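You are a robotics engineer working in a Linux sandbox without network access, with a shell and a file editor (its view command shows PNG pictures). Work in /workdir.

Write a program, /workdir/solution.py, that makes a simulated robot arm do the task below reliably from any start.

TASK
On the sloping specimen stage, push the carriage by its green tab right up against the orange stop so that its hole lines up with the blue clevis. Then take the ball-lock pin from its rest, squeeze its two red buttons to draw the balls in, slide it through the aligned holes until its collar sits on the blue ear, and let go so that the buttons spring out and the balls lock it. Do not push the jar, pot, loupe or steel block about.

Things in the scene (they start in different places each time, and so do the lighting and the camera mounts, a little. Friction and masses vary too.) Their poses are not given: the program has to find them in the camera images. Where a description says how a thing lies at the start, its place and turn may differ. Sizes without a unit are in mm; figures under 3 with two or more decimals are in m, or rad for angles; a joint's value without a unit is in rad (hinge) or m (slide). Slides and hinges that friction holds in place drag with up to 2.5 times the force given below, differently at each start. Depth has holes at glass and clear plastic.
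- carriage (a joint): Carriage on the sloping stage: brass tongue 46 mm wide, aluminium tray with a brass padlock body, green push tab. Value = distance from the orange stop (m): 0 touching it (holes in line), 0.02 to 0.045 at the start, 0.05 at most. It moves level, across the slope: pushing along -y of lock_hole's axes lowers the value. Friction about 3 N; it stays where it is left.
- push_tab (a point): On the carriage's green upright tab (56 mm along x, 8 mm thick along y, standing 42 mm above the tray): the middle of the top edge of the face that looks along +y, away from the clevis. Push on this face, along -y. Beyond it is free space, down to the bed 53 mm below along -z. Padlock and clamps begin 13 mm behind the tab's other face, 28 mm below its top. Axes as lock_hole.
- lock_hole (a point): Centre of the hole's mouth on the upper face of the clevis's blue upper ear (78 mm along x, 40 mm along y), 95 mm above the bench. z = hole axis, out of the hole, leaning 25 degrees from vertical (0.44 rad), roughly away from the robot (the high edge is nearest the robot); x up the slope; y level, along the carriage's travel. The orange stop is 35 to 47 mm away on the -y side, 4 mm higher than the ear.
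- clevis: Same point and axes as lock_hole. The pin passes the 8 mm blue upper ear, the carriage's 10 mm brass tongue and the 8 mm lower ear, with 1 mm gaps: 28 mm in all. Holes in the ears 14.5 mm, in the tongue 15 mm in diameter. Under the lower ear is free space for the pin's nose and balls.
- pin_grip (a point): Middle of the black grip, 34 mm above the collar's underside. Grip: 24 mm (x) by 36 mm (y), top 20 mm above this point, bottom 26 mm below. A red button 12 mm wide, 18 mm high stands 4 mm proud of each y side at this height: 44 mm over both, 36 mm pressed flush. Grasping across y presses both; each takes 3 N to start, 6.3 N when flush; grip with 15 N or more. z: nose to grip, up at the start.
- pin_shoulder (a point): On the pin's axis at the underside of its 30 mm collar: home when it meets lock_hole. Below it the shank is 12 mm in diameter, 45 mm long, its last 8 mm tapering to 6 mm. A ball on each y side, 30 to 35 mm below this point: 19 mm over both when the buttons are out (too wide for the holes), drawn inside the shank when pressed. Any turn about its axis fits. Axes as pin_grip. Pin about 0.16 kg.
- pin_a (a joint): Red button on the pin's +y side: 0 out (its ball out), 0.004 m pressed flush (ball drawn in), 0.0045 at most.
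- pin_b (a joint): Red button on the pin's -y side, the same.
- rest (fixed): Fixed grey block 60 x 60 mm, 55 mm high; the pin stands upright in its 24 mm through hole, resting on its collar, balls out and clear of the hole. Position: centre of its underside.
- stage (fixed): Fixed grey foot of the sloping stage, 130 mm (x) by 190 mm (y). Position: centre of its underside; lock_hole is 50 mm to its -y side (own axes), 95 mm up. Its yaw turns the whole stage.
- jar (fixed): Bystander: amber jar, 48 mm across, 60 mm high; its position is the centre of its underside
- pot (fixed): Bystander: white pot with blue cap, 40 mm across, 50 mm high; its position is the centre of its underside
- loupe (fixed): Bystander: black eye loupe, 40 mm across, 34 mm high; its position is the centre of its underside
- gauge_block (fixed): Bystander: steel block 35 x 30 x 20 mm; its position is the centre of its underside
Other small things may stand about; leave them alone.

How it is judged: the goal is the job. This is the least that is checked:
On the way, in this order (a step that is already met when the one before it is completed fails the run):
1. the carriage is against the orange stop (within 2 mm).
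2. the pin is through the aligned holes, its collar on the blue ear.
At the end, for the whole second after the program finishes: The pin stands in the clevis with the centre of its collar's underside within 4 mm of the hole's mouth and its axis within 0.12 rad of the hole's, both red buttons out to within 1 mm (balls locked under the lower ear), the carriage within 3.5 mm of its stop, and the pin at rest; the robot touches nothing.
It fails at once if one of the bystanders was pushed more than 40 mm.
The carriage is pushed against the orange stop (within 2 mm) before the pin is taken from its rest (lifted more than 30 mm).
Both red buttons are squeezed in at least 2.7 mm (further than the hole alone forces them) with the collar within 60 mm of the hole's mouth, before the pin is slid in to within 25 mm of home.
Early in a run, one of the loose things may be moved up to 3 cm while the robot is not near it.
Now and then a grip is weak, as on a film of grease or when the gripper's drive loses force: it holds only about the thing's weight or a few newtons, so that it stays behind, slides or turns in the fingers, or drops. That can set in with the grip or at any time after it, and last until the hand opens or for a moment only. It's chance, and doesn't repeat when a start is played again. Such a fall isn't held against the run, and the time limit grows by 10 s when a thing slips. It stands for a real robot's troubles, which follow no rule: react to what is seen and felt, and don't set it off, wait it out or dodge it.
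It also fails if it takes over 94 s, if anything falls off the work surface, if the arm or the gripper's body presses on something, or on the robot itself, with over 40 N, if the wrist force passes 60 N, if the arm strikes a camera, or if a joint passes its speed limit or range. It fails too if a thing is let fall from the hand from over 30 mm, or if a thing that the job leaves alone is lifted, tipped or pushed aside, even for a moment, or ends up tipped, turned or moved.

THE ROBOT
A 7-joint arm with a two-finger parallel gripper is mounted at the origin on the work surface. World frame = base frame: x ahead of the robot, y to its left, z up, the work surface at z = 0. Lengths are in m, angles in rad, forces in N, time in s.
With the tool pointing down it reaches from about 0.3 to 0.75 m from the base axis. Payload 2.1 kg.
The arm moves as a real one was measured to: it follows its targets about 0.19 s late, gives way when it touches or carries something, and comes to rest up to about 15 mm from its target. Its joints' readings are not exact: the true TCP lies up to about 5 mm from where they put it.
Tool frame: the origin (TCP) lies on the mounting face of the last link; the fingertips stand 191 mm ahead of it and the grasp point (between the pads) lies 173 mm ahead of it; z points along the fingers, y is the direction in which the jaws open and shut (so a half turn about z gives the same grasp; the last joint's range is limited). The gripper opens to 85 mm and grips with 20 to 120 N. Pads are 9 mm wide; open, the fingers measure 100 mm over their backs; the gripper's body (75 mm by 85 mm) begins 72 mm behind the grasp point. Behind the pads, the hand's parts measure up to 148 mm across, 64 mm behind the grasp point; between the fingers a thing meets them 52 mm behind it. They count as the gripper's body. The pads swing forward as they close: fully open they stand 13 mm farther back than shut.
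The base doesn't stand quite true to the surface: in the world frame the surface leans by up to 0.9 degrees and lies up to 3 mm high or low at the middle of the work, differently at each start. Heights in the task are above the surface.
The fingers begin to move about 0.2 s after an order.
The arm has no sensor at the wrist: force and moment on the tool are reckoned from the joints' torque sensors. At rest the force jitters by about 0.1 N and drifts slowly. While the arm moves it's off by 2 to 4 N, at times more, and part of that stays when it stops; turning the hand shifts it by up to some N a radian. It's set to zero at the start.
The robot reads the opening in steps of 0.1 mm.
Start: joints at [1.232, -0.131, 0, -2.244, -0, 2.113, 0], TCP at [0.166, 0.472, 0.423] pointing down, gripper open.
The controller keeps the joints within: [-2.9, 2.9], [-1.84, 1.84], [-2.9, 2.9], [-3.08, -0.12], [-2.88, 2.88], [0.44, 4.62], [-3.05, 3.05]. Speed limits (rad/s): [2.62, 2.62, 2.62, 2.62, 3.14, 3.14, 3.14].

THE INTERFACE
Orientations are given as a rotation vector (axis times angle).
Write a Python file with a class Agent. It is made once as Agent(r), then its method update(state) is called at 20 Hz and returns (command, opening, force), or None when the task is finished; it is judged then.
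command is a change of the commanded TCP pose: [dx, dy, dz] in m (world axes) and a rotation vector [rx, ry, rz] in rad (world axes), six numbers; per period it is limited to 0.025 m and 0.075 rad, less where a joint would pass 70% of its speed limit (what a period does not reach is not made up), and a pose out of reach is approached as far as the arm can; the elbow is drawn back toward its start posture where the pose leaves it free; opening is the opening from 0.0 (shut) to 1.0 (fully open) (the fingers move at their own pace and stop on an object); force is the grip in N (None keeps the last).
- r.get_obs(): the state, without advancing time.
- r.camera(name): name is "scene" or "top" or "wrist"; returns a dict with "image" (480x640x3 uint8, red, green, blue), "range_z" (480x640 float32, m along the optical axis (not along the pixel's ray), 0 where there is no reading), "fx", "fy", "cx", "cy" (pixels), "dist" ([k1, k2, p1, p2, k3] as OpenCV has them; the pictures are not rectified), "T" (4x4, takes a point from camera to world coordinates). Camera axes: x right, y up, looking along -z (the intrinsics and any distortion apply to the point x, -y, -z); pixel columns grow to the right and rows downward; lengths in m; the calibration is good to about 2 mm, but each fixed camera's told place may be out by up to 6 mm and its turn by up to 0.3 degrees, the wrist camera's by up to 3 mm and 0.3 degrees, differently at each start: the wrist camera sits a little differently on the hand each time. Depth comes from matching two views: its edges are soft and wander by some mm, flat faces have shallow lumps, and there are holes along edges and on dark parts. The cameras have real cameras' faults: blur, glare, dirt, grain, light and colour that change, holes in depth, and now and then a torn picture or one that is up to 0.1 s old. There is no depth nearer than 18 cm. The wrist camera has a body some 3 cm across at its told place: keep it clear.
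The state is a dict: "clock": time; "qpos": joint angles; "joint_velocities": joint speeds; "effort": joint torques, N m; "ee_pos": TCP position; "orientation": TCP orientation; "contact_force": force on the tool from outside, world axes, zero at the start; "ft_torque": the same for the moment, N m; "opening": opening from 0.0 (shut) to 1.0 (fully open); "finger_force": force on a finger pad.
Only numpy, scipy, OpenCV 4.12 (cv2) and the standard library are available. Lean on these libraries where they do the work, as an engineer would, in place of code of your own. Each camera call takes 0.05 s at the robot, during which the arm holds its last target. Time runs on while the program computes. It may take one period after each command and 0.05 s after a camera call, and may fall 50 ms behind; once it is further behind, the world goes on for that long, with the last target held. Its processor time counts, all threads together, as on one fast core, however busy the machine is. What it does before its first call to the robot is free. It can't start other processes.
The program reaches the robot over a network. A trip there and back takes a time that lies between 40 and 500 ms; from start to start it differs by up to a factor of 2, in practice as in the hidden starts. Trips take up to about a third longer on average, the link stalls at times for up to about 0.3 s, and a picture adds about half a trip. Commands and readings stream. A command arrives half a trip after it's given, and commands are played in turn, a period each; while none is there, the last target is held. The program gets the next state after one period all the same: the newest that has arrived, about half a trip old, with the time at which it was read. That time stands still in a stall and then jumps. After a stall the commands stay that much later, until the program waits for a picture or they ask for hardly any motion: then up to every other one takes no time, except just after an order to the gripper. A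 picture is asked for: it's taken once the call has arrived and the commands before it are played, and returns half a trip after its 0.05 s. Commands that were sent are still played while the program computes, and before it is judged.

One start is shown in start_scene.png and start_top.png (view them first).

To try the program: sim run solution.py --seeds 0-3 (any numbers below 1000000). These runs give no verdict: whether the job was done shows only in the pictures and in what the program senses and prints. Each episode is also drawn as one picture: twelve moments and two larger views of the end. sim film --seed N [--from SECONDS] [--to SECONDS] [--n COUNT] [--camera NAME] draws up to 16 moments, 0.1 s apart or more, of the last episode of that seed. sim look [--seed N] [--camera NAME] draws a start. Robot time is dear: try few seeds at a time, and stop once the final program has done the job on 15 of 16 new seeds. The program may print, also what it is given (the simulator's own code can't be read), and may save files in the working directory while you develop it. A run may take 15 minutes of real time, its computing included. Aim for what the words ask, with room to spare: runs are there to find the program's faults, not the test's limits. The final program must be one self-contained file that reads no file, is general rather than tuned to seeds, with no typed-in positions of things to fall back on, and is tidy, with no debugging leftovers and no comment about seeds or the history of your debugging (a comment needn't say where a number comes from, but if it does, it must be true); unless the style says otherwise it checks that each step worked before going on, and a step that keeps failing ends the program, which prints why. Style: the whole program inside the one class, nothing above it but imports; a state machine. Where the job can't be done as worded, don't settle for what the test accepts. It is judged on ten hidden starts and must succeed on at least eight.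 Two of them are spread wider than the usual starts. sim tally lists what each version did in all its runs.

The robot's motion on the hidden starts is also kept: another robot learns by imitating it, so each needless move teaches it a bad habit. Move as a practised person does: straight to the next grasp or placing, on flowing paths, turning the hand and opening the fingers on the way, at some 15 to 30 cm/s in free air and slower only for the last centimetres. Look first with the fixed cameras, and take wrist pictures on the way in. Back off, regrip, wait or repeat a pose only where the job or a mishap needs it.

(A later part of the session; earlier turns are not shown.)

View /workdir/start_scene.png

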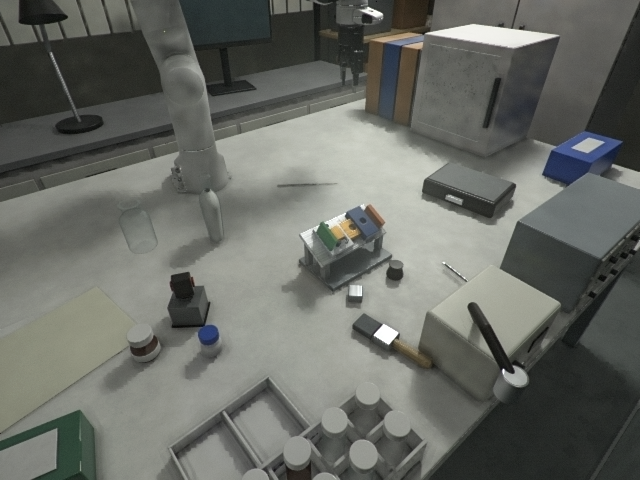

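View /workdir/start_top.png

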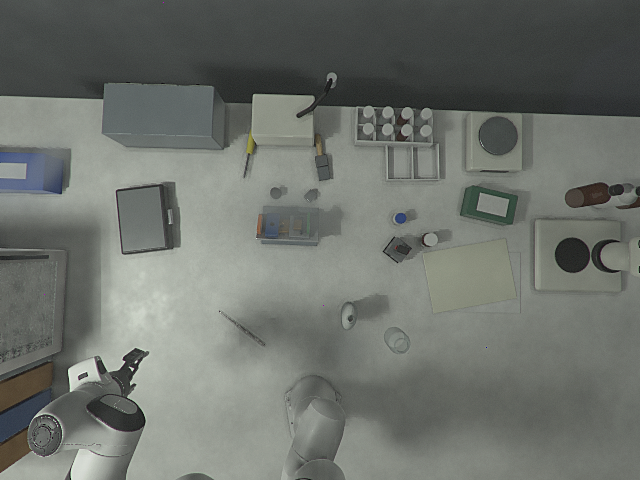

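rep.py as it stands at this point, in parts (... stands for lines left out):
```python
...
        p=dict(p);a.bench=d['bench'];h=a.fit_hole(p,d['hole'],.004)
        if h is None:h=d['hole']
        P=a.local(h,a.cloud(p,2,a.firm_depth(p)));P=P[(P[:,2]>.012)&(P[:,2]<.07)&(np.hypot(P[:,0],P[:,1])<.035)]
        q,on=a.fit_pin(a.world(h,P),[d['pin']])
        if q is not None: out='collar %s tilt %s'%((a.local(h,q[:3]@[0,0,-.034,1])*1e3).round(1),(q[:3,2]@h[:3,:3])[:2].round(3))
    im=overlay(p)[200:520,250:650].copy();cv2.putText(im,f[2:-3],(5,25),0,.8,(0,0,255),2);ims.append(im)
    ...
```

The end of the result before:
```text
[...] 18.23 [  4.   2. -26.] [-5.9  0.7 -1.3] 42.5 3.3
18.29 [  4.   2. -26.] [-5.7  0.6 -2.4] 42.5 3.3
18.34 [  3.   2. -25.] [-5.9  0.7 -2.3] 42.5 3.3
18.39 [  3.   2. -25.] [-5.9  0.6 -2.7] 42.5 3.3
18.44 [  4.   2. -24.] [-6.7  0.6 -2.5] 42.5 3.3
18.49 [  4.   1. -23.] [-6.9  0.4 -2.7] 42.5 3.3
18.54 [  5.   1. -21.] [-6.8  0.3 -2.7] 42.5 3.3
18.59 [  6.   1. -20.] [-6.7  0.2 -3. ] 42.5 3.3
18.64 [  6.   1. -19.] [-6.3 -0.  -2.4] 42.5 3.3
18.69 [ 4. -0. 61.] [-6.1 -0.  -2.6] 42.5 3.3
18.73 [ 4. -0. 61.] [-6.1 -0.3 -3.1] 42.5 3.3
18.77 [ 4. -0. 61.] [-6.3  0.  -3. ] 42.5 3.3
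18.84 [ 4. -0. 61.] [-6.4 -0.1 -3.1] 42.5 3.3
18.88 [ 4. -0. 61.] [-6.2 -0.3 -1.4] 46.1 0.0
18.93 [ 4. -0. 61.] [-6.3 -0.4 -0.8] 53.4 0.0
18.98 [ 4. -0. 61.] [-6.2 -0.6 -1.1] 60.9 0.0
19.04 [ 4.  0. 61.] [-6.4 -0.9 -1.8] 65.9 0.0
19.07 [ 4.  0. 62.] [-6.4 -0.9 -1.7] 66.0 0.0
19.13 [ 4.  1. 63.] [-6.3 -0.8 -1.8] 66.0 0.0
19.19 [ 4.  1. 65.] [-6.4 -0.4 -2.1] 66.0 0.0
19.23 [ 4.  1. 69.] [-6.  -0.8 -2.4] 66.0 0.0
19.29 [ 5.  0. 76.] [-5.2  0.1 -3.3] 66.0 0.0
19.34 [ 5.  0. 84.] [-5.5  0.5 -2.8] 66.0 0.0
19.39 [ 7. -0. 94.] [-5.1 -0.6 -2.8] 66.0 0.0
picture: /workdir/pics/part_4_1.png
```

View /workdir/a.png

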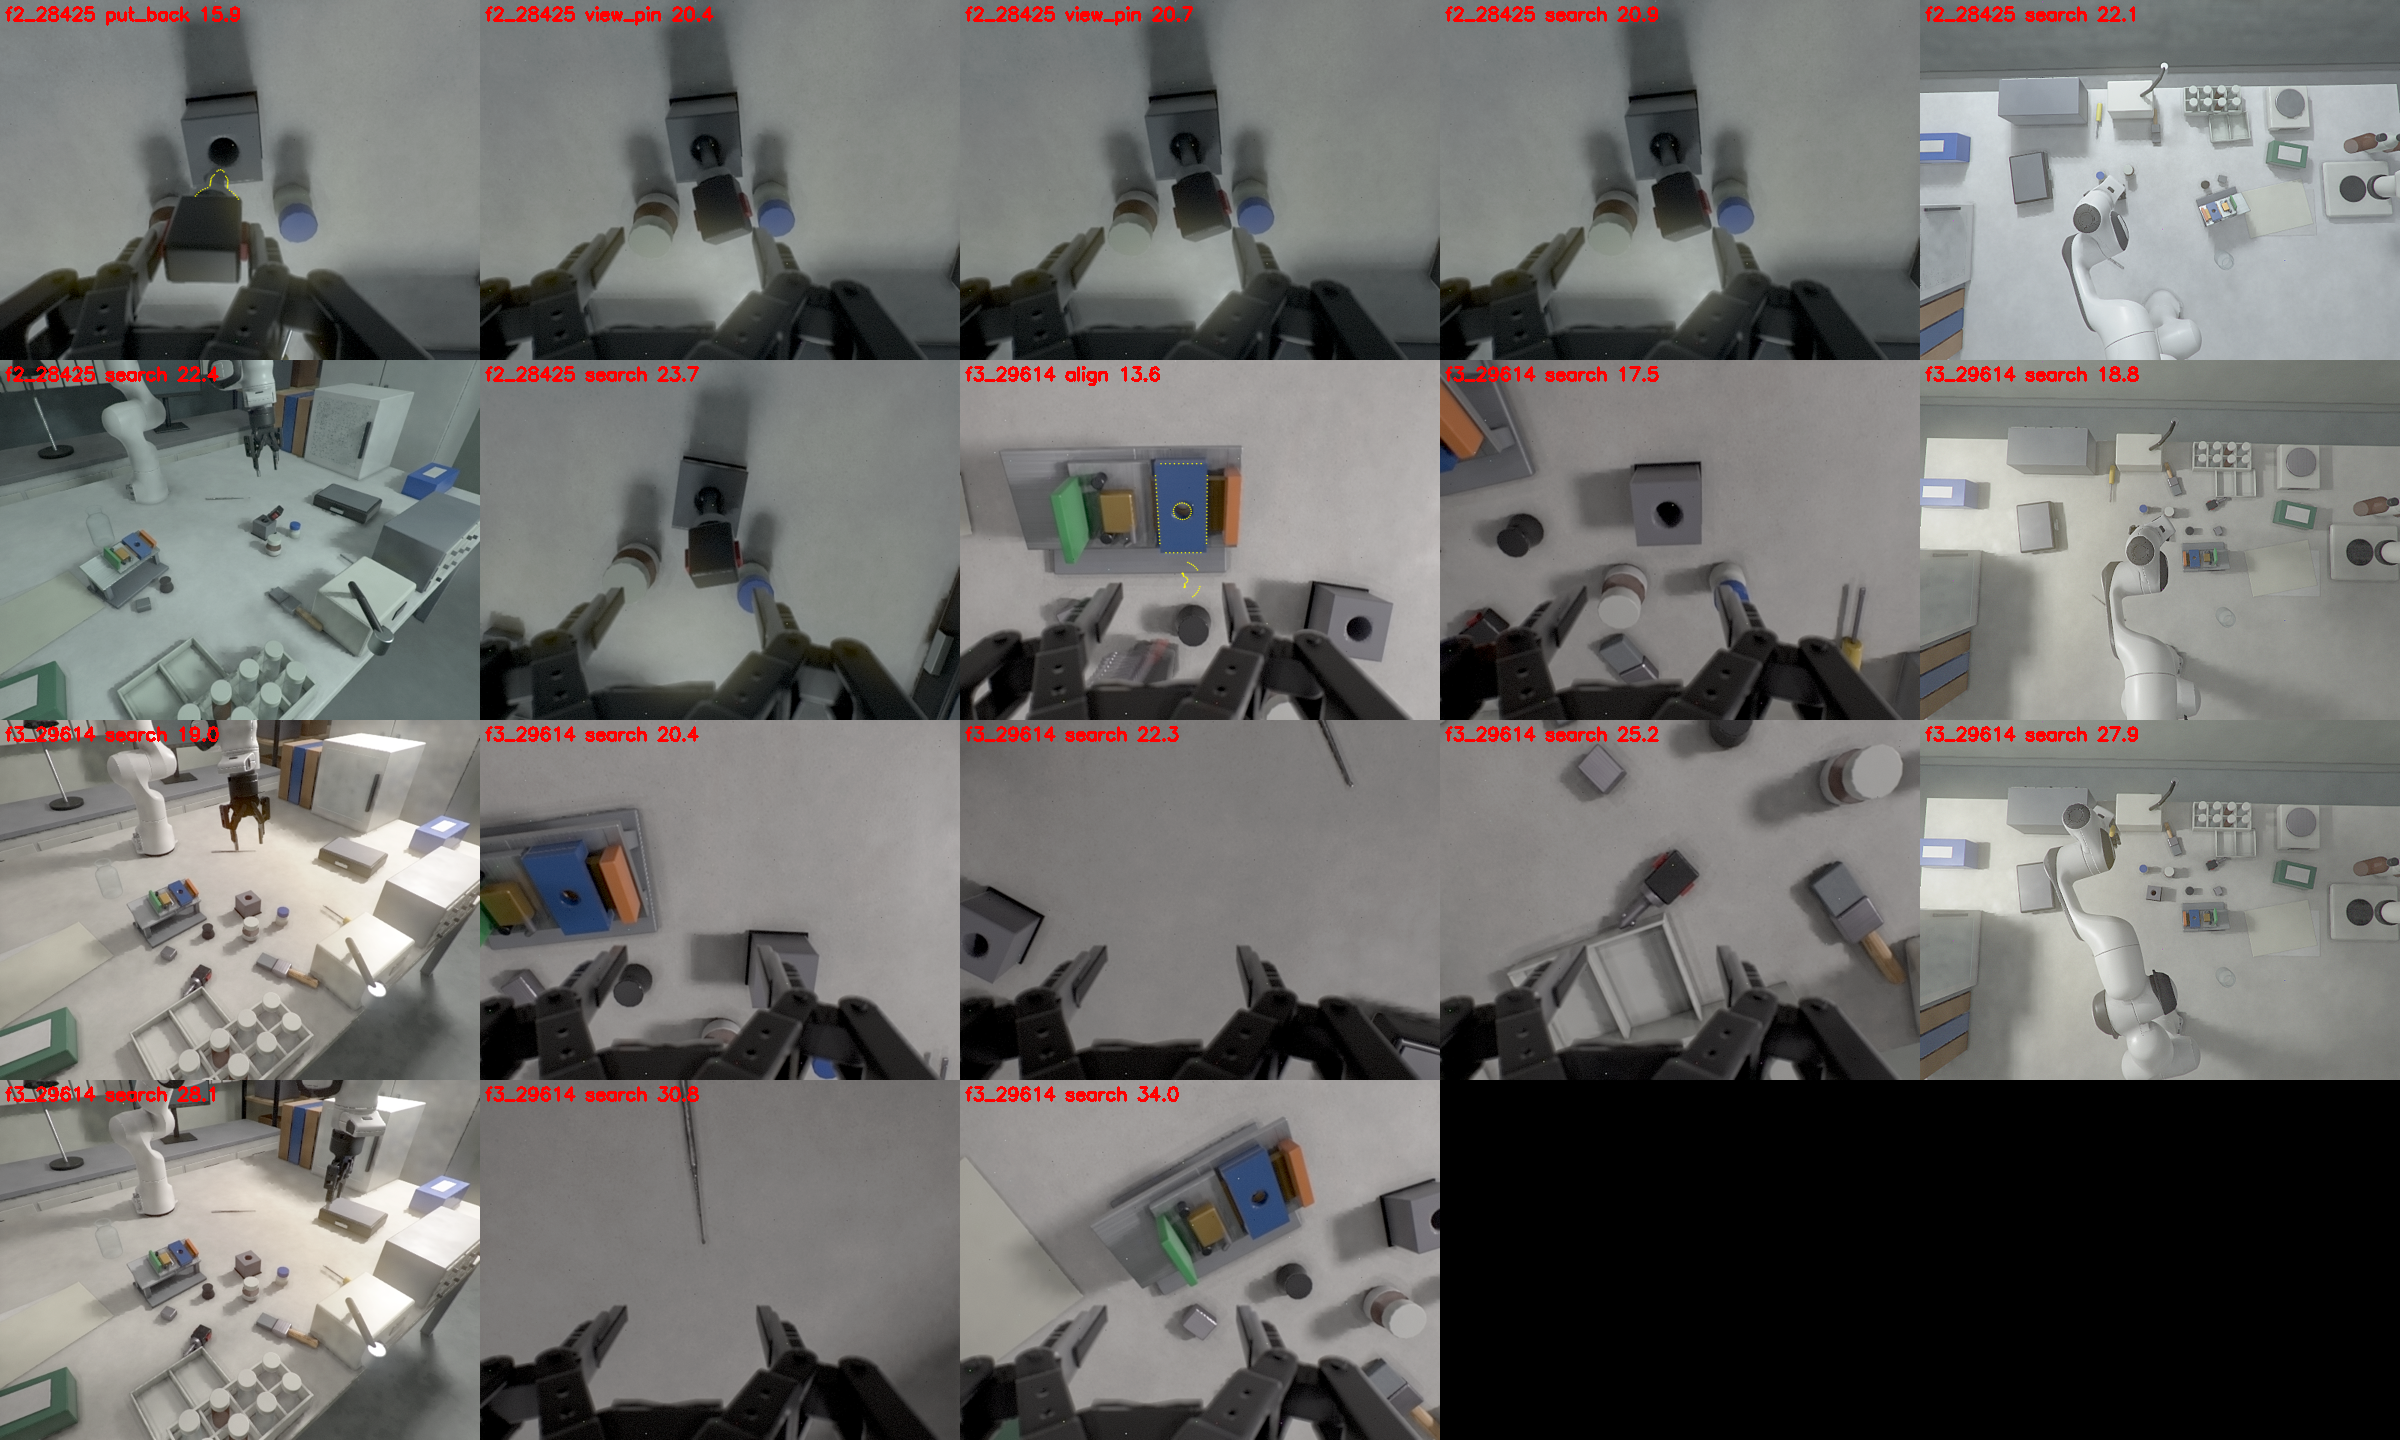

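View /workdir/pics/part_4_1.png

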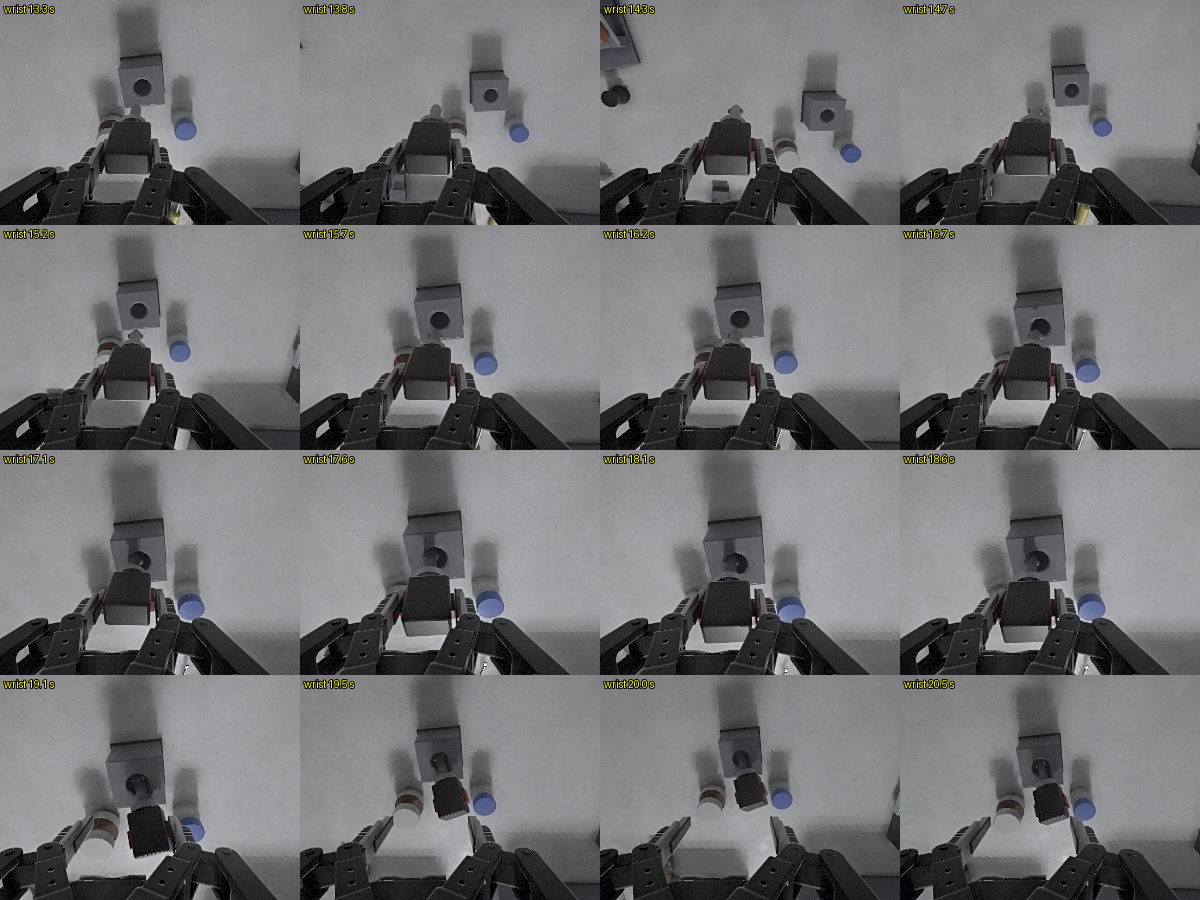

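```bash
cd /workdir; python3 - <<'E'
s=open('solution.py').read()
def rep(a,b):
    global s
    assert s.count(a)==1,(s.count(a),a)
    s=s.replace(a,b)
def block(a,b,new):
    global s
    i=s.index(a);j=s.index(b,i);s=s[:i]+new+s[j:]

rep("""        self.obs = state
        while self.state""","""        self.obs = state
        if self.astray():
            self.state = self.give_up("the arm is not following its path")
        while self.state""")
block("    def retry(","    # ------------------------------------------------------------------ states",'''    def retry(self, state, why, limit=3):
        """The state to go on with after a failed step, or None if it keeps failing."""
        self.tries[why] = self.tries.get(why, 0) + 1
        if self.tries[why] > limit:
            return self.give_up(why)
        print(f"Recovering: {why}.")
        return state

    @staticmethod
    def give_up(why):
        print(f"Giving up: {why}.")

''')
rep("        self.lean = self.usual_lean = 0.0\n","        self.lean = self.usual_lean = self.roll = 0.0\n")
rep("""        self.heights = self.height_map(pic, points)
        self.support = self.rest = self.pin @ self.pose((0, 0, -self.COLLAR))
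""","""        self.support = self.rest = self.pin @ self.pose((0, 0, -self.COLLAR))
        self.heights = self.height_map(pic, points)
""")
rep("""        on_buttons = abs(seen[1, 1]) > 0.7
        if not on_buttons:
            self.held = self.held @ self.pose(rotvec=(0, 0, np.pi / 2))
""","""        self.held = self.held @ self.pose(rotvec=(0, 0, -self.roll))
        on_buttons = self.roll == 0
""")
rep("""            yield from self.let_go()
            return self.retry(self.view_pin, "the fingers""","""            yield from self.let_go()
            return self.retry(self.view_pin, "the fingers""")
block("    def put_back(self):","    def search(self):",'''    def put_back(self):
        """Stands a badly held pin in its rest, to take it afresh."""
        turns = [self.rest @ self.pose(rotvec=(0, 0, a)) for a in np.arange(8) * np.pi / 4]
        turns.sort(key=lambda rest: np.linalg.norm(self.change(self.hand_on(self.facing_robot(self.rest), (0, 0, 0)),
                                                               self.pin_over(rest, 0))[3:]))
        rest = next((rest for rest in turns if self.can_go(self.pin_over(rest, -self.SHANK), 0.05)), None)
        if rest is None:
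            return self.give_up("there is no room to put the pin back")
        nose = self.local(rest, self.work_point())
        if nose[2] < -0.015 and np.linalg.norm(nose[:2]) < 0.01:  # it has not left the rest
            home = self.pose(rest[:3, 2] * (-self.SHANK - self.local(rest, self.nose(self.goal @ self.held))[2])) @ self.goal
        else:
            yield from self.swing(self.pin_over(rest, self.HOVER))
            for _ in range(3):
                yield from self.arrive(0.035)
                pic = self.picture("wrist")
                rest = self.fit_rest(pic, rest)
                held = self.fit_held(pic, rest)
                if held is None or self.empty():
                    break
                slip = np.linalg.norm(self.nose(held) - self.point)
                self.held, self.point = held, self.nose(held)
                self.move(self.pin_over(rest, self.HOVER), 0.08)
                if slip < 0.010:
                    break
            yield from self.follow(0.3)
            home = self.pin_over(rest, -self.SHANK)
        self.support = self.rest = rest
        unloaded = self.obs["contact_force"][2]
        if not self.empty():
            self.move(home, 0.045)
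            yield from self.until(lambda: self.depth(rest) > self.SHANK - 0.003 or self.empty()
                                  or self.obs["contact_force"][2] - unloaded > 4.5, 3.0)
        if self.empty():
            self.halt()
            return self.retry(self.search, "the pin slipped from the hand")
        if self.depth(rest) < 0.025:
            yield from self.back_out(rest)
            return self.retry(self.put_back, "the pin did not go into its rest")
        self.pin = self.hand() @ self.held
        yield from self.let_go()
        self.move(self.pose((0, 0, 0.095)) @ self.goal, 0.2)
        yield from self.follow(0.2)
        self.stand_pin_on(rest)
        return self.view_pin

''')
rep("""        self.halt()
        self.move(self.pose(z * (self.HOVER + max(self.depth(), 0))) @ self.hand(), 0.08)
        yield from self.follow(0.2)
""","""        yield from self.back_out(self.hole)
""")
rep("""    def let_go(self):""","""    def back_out(self, place):
        self.halt()
        self.move(self.pose(place[:3, 2] * (self.HOVER + self.depth(place))) @ self.hand(), 0.08)
        yield from self.follow()
        yield from self.until(lambda: self.depth(place) < -self.HOVER / 2, 1.0)

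    def let_go(self):""")
rep('return self.retry(None, "the hand cannot get at the fallen pin", 0)','return self.give_up("the hand cannot get at the fallen pin")')
rep('return self.retry(None, "the pin is nowhere to be seen", 0)','return self.give_up("the pin is nowhere to be seen")')
rep("""            self.move(self.pose((0, 0, max(0.0, top - start[2]))) @ self.goal, 0.22)
""","""            axis = (self.goal @ self.held)[:3, 2]
            up = axis / axis[2] if axis[2] > 0.7 else np.array([0, 0, 1.0])
            self.move(self.pose(up * max(0.0, top - start[2])) @ self.goal, 0.22)
""")
rep("        self.support, self.lean = place, self.usual_lean\n","        self.support, self.lean, self.roll = place, self.usual_lean, 0.0\n")
block("    def choose_grip(","    def hand_on(",'''    def choose_grip(self, pin):
        """Picks a side of a fallen pin and a lean of the hand that get at it."""
        self.pin, self.support = pin, self.bench
        for place in (self.rest, self.hole):
            if self.in_hole(pin, place):
                self.stand_pin_on(place)
                return True
        sides = [pin, pin @ self.pose(rotvec=(0, 0, np.pi))]
        sides.sort(key=lambda side: side[:2, 0] @ side[:2, 3])
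        for self.roll, self.lean, self.pin in product((0.0, np.pi / 2), (self.usual_lean, 0.5, 0.8, 1.0, 1.15), sides):
            grip = self.grip_pose(0.0)
            steep = grip[2, 2] < -0.65 and abs(grip[2, 1]) < 0.5
            if steep and self.can_go(grip, 0.06) and self.can_go(self.grip_pose(0.095), 0.07):
                return True
        return False

''')
block("""        pin = self.pin
        if abs(pin[2, 1])""","    def pin_over(","""        side = self.pin @ self.pose(rotvec=(0, 0, self.roll))
        raised = (0.005 * side[2, 0], 0, 0)  # keeps the fingertips off the bench
        return self.hand_on(side, raised) @ self.pose((0, 0, -back))

""")
block("        points = self.local(self.bench, self.world(goal, np.vstack([*fingers","    def move(","""        points = self.local(self.bench, self.world(goal, np.vstack([*fingers, *knuckles, *body, camera])))
        return (points[:, 2] > self.heights[self.cells(points)]).all() and self.route(goal) is not None

""")
rep("(joints < self.LOWER + 0.03).any() or (joints > self.UPPER - 0.03).any()","(joints < self.LOWER + 0.08).any() or (joints > self.UPPER - 0.08).any()")
rep("""    def halt(self):""","""    def astray(self):
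        errors = np.array([self.change(self.hand(), ref) for ref in list(self.trail)[::4]])
        return (np.linalg.norm(errors.reshape(-1, 2, 3), axis=2).min(0) > (0.15, 0.6)).any()

    def halt(self):""")
block("    def height_map(","    def find_stage(",'''    def height_map(self, pic, points):
        """Heights of what is to stand on the bench, other than the pin. Glass, which has
        no depth, is taken to be tall."""
        glass = cv2.morphologyEx((pic["range_z"] == 0).astype(np.uint8), cv2.MORPH_OPEN, np.ones((9, 9)))
        tab = product(np.linspace(-0.028, 0.028, 15), self.TAB_Y + np.array([-0.01, 0]), [self.TAB_Z + 0.005])
        things = [points[(points[:, 2] > 0.012) & (points[:, 2] < 0.3)],
                  self.local(self.bench, self.world(self.hole, np.array(list(tab))))]
        for height in (0.06, 0.12, 0.18):
            things.append(self.local(self.bench, self.cloud(pic, 1, glass * (pic["view"][2, 3] - height))))
        things = np.vstack(things)
        rest = self.local(self.bench, self.rest[:3, 3])
        on_rest = np.linalg.norm((things - rest)[:, :2], axis=1) < 0.04
        things[on_rest, 2] = np.minimum(things[on_rest, 2], rest[2] + 0.003)
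        heights = np.zeros((450, 450), np.float32)
        np.maximum.at(heights, self.cells(things), things[:, 2])
        return cv2.dilate(heights, np.ones((5, 5)))

    def find_new_things(self, near):
        """Places where the fixed cameras see something dark that was not there at the start."""
        found = []
        for name in ("top", "scene"):
            pic = self.picture(name)
            brightness = pic["image"].max(2)
            dark = pic["range_z"] * (brightness < 0.6 * np.median(brightness[160:320, 200:440]))
            points = self.local(self.fit_bench(self.cloud(pic, 1)), self.cloud(pic, 1, dark))
            points = points[self.in_reach(points) & (points[:, 2] < 0.16)]
            found.append(points[points[:, 2] > self.heights[self.cells(points)] + 0.01])
        blobs = self.blobs(np.vstack(found))
        blobs.sort(key=lambda blob: np.linalg.norm((blob.mean(0) - near)[:2]) - min(len(blob), 200) / 400)
        return [blob.mean(0) for blob in blobs]

''')
rep("""    def find_tab(""",'''    def fit_rest(self, pic, rest):
        """The mouth of the rest's hole, or the guess if its rim does not show."""
        points = self.local(rest, self.cloud(pic, 2))
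        top = points[(np.abs(points) < (0.022, 0.022, 0.008)).all(1)]
        if len(top) < 30:
            return rest
        rim = self.arc(0.012, 0, np.linspace(0, 2 * np.pi, 32, endpoint=False))
        found, score = self.fit_edges(pic, rest @ self.pose((0, 0, np.median(top[:, 2]))), rim, (0.009, 0.009, 0, 0, 0, 0))
        return found if score > 0.3 else rest

    def find_tab(''')
block("    def fit_pin(","    def fit_standing_pin(",'''    def fit_pin(self, points, guesses):
        """The pin pose that fits world points best, starting from each guess in turn."""
        points = points[::len(points) // 400 + 1]

        def placed(guess, v):
            return guess @ self.pose(v[:3], v[3:] * 30)

        def solve(guess):
            fit = least_squares(lambda v: self.pin_distance(self.local(placed(guess, v), points)), np.zeros(6),
                                loss="cauchy", f_scale=0.0015, x_scale=0.005, max_nfev=25, ftol=1e-3, gtol=None)
            return fit.cost, placed(guess, fit.x)

        return min(map(solve, guesses), key=lambda result: result[0])[1]

    def share_on_pin(self, pin, points):
        return (np.abs(self.pin_distance(self.local(pin, points))) < 0.002).mean()

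''')
rep("""            return self.fit_pin(points, [self.pin])[0] if len(points) > 80 else None
""","""            if len(points) < 80:
                return None
            pin = self.fit_pin(points, [self.pin])
            return pin if self.share_on_pin(pin, points) > 0.5 else None
""")
rep("""        pin = self.fit_pin(self.world(self.pin, points), [pin])[0]
        if pin is None or not""","""        points = self.world(self.pin, points)
        pin = self.fit_pin(points, [pin])
        if self.share_on_pin(pin, points) < 0.6 or not""")
block("    def fit_fallen_pin(","    def fit_held(",'''    def fit_fallen_pin(self, pic, spot):
        """The pose of a pin that lies or leans, turned any way, near a spot on the bench."""
        points = self.local(self.bench, self.cloud(pic, 2, self.firm_depth(pic)))
        points = points[(np.linalg.norm((points - spot)[:, :2], axis=1) < 0.1) & (points[:, 2] > 0.004)]
        new = points[points[:, 2] > self.heights[self.cells(points)] + 0.005]
        for blob in sorted(self.blobs(new), key=len, reverse=True)[:2]:
            top = blob[blob[:, 2] >= np.percentile(blob[:, 2], 50)].mean(0)
            around = points[(np.linalg.norm(points - top, axis=1) < 0.085) & (points[:, 2] > top[2] - 0.05)]
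            tilts = (np.pi / 2,) if top[2] < 0.05 else (np.pi / 2, 0.5)
            guesses = [self.upright(top - (0, 0, 0.014), heading) @ self.pose(rotvec=(0, tilt, 0)) @ self.pose(rotvec=(0, 0, roll))
                       for heading, tilt, roll in product(np.arange(8) * np.pi / 4, tilts, (0, np.pi / 2))]
            pin = self.fit_pin(self.world(self.bench, np.vstack([blob, around[::2]])), guesses)
            if self.share_on_pin(pin, self.world(self.bench, blob)) > 0.55 and self.shows_red(pic, pin):
                return pin
        return None

    def redness(self, pic, pin, points):
        """How red the picture is at points of the pin; orange and brass do not count."""
        red, green, blue = self.sample(self.shades(pic), self.project(pic, pin, points)[None])[0].T
        return red - green - np.maximum(green - blue, 0)

    def shows_red(self, pic, pin):
        buttons = list(product((-0.004, 0, 0.004), (-0.022, -0.02, 0.02, 0.022), (-0.006, 0, 0.006)))
        grip = list(product((-0.012, 0.012), (-0.01, 0, 0.01), (-0.02, 0.018)))
        return np.percentile(self.redness(pic, pin, buttons), 85) > np.median(self.redness(pic, pin, grip)) + 0.1

''')
rep("""        near = depth == 0
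        ends""","""        near = depth == 0
        if near.mean() < 0.15:
            return None
        ends""")
rep("""        pixels = self.project(pic, pin, np.c_[x.ravel(), y.ravel(), np.full(x.size, 0.008)])
        red, green, blue = self.sample(self.shades(pic), pixels.reshape(*x.shape, 2)).mean(0).T
        redness = red - green - np.maximum(green - blue, 0)
""","""        redness = self.redness(pic, pin, np.c_[x.ravel(), y.ravel(), np.full(x.size, 0.008)]).reshape(x.shape).mean(0)
""")
rep("""        hole = self.fit_hole(pic, self.hole, 0.006)
        held = self.fit_held(pic, self.hole)
        if hole is None or held is None:
""","""        hole = self.fit_hole(pic, self.hole, 0.006)
        held = self.fit_held(pic, self.hole)
        if hole is None or held is None:
            yield
""")
open('solution.py','w').write(s)
E
sed -i 's/q,on=a.fit_pin/q=a.fit_pin/' rep.py
cat > t7.py <<'E'
exec(open('t2.py').read().split("ims=[]")[0])
from itertools import product
ims=[]
for f in sorted(glob.glob('d/%s*.pk'%sys.argv[1])):
    log,pics=pickle.load(open(f,'rb'));a=A(r);a.mount=mount;print(f)
    r.c,r.st=pics[1][1:3];list(a.survey());spots=[]
    for i,(n,c,r.st,d) in enumerate(pics):
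        r.c=c
        if n=='search' and c['name']=='top':
            pp={x[1]['name']:x[1] for x in pics[i:i+2]};r.camera=lambda n:dict(pp[n]);spots=a.find_new_things(r.st['ee_pos']);del r.camera;print('  spots',spots)
        elif n=='search' and c['name']=='wrist' and spots:
            p=a.picture('wrist');a.hole=d['hole'];a.rest=d['rest'];a.base=a.goal=a.hand();t0=time.time();sp=a.hand()[:3,3]*[1,1,0];pin=a.fit_fallen_pin(p,sp)
            print('  ',r.st['clock'],None if pin is None else (pin[:3,3],pin[:3,2],pin[:3,1],a.choose_grip(pin),a.lean,a.roll),time.time()-t0)
            if pin is not None:
                p['fits']=[(pin,np.vstack([a.rectangle(.012,-.018,.018,.02,.002),a.rectangle(.012,-.018,.018,-.026,.002),a.line((0,0,-.03),(0,0,-.085),15)]),0)];ims.append(overlay(p))
        elif n=='put_back':
            p=a.picture('wrist');x=a.fit_rest(p,d['rest']);print('  rest',a.local(d['rest'],x[:3,3]),a.sc);ims.append(overlay(p))
ims+=[0*ims[0]]*(-len(ims)%3)
cv2.imwrite('a.png',cv2.resize(np.vstack([np.hstack(ims[i:i+3]) for i in range(0,len(ims),3)]),None,fx=.7,fy=.7,interpolation=cv2.INTER_AREA))
E
OMP_NUM_THREADS=1 python3 t7.py f[23]; OMP_NUM_THREADS=1 python3 -c "
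exec(open('t2.py').read().replace('a.png','x.png'))" | grep -e release -e view_pin
```

View /workdir/a.png

```text
d/f2_28425.pk
  rest [-0.0002 -0.0009 -0.0004] 0.7629968
  spots [array([0.543 , 0.1979, 0.0954]), array([0.5253, 0.1645, 0.0447]), array([0.6049, 0.1139, 0.0157]), array([0.5108, 0.4829, 0.0272]), array([ 0.5086, -0.3302,  0.0118]), array([ 0.8092, -0.0069,  0.0161])]
   23.675 (array([0.549 , 0.1997, 0.0984]), array([0.4357, 0.5217, 0.7335]), array([-0.6228,  0.7631, -0.1728]), True, np.float64(0.24), 0.0) 0.36088013648986816
d/f3_29613.pk
  spots [array([0.6858, 0.125 , 0.0272]), array([ 0.6109, -0.5208,  0.0428])]
   15.9667 (array([0.6797, 0.1253, 0.0252]), array([-0.88  ,  0.4326,  0.1961]), array([ 0.1638, -0.1112,  0.9802]), True, 0.8, 1.5707963267948966) 0.23613381385803223
  rest [-0.004   0.0019 -0.0011] 0.657192
d/f3_29614.pk
  spots [array([ 0.7059, -0.2202,  0.021 ]), array([ 0.6097, -0.5008,  0.0329])]
   20.375 (array([ 0.4582, -0.1027,  0.0832]), array([ 0.9098, -0.0216, -0.4144]), array([0.0651, 0.9937, 0.0911]), False, 1.15, 1.5707963267948966) 0.38214731216430664
   22.275 None 0.2030472755432129
   25.1667 None 0.404064416885376
  spots [array([ 0.7067, -0.2192,  0.0206]), array([ 0.6091, -0.5121,  0.0354])]
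   30.7667 None 0.16086244583129883
   33.975 (array([ 0.4524, -0.1694,  0.0908]), array([0.303 , 0.953 , 0.0063]), array([-0.8884,  0.28  ,  0.3638]), False, 1.15, 1.5707963267948966) 0.3640410900115967
   view_pin 12ms [ 0.001   0.0044 -0.0001] [ 0.0005 -0.0006 -0.032 ] [-0.0052 -0.0056 -0.0022 -0.1293]
   release 17ms [-0.0045  0.0011  0.0353] True
   view_pin 12ms [ 0.0016 -0.0015 -0.0002] [ 0.0004  0.0005 -0.0048] [ 0.01   -0.011   0.0024 -0.0834]
   release 16ms [-0.0059  0.0004  0.035 ] True
   view_pin 13ms [ 0.0014  0.0005 -0.0001] [ 0.0001 -0.0007 -0.0139] [-0.005  -0.0095 -0.0033 -0.0054]
   release 20ms [-0.002  0.     0.034] True
   view_pin 12ms [ 0.0015  0.0007 -0.0002] [ 0.0016 -0.0023 -0.0467] [0.0005 0.0026 0.004  0.1054]
   release 17ms [-0.0022  0.0009  0.034 ] True
   view_pin 14ms [ 0.0015 -0.0003 -0.0002] [ 0.0008 -0.0005 -0.0458] [ 0.0025 -0.0009  0.0022  0.1509]
   release 3ms None
   view_pin 8ms [ 0.0014 -0.0003 -0.0002] [-0.0001 -0.0007 -0.0356] [ 0.0041 -0.0088  0.0074  0.1015]
   release 17ms [-0.0012 -0.0001  0.0342] True
   view_pin 14ms [ 0.0016 -0.     -0.0001] [-0.0005 -0.0002 -0.0874] [ 0.003  -0.0021  0.0037  0.0276]
   release 26ms [-0.0047  0.0013  0.0353] True
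   view_pin 13ms [ 0.0014  0.0013 -0.    ] [ 0.0008 -0.0013 -0.0325] [ 0.0044 -0.003   0.0022 -0.1722]
   release 3ms None
   view_pin 12ms [ 0.0016 -0.0002 -0.0002] [ 0.0002 -0.0012 -0.0216] [ 0.002  -0.0054 -0.0012  0.0541]
   release 20ms [-0.0013  0.0006  0.034 ] True
   view_pin 12ms [ 0.0012  0.0015 -0.    ] [ 0.0006 -0.0006 -0.0364] [-0.0029 -0.0027  0.0028 -0.2144]
   release 19ms [-0.0016 -0.0006  0.0344] True
   view_pin 9ms [ 0.0015 -0.0011 -0.0001] [ 0.0006 -0.0014  0.026 ] [ 0.0042 -0.0069  0.0101 -0.0082]
   release 20ms [-0.0008 -0.0008  0.034 ] True
   view_pin 11ms [ 0.0019  0.0003 -0.0001] [ 0.0003 -0.0013 -0.0435] [ 0.0069 -0.0036  0.0055 -0.1649]
   release 18ms [-0.001   0.0013  0.034 ] True
```

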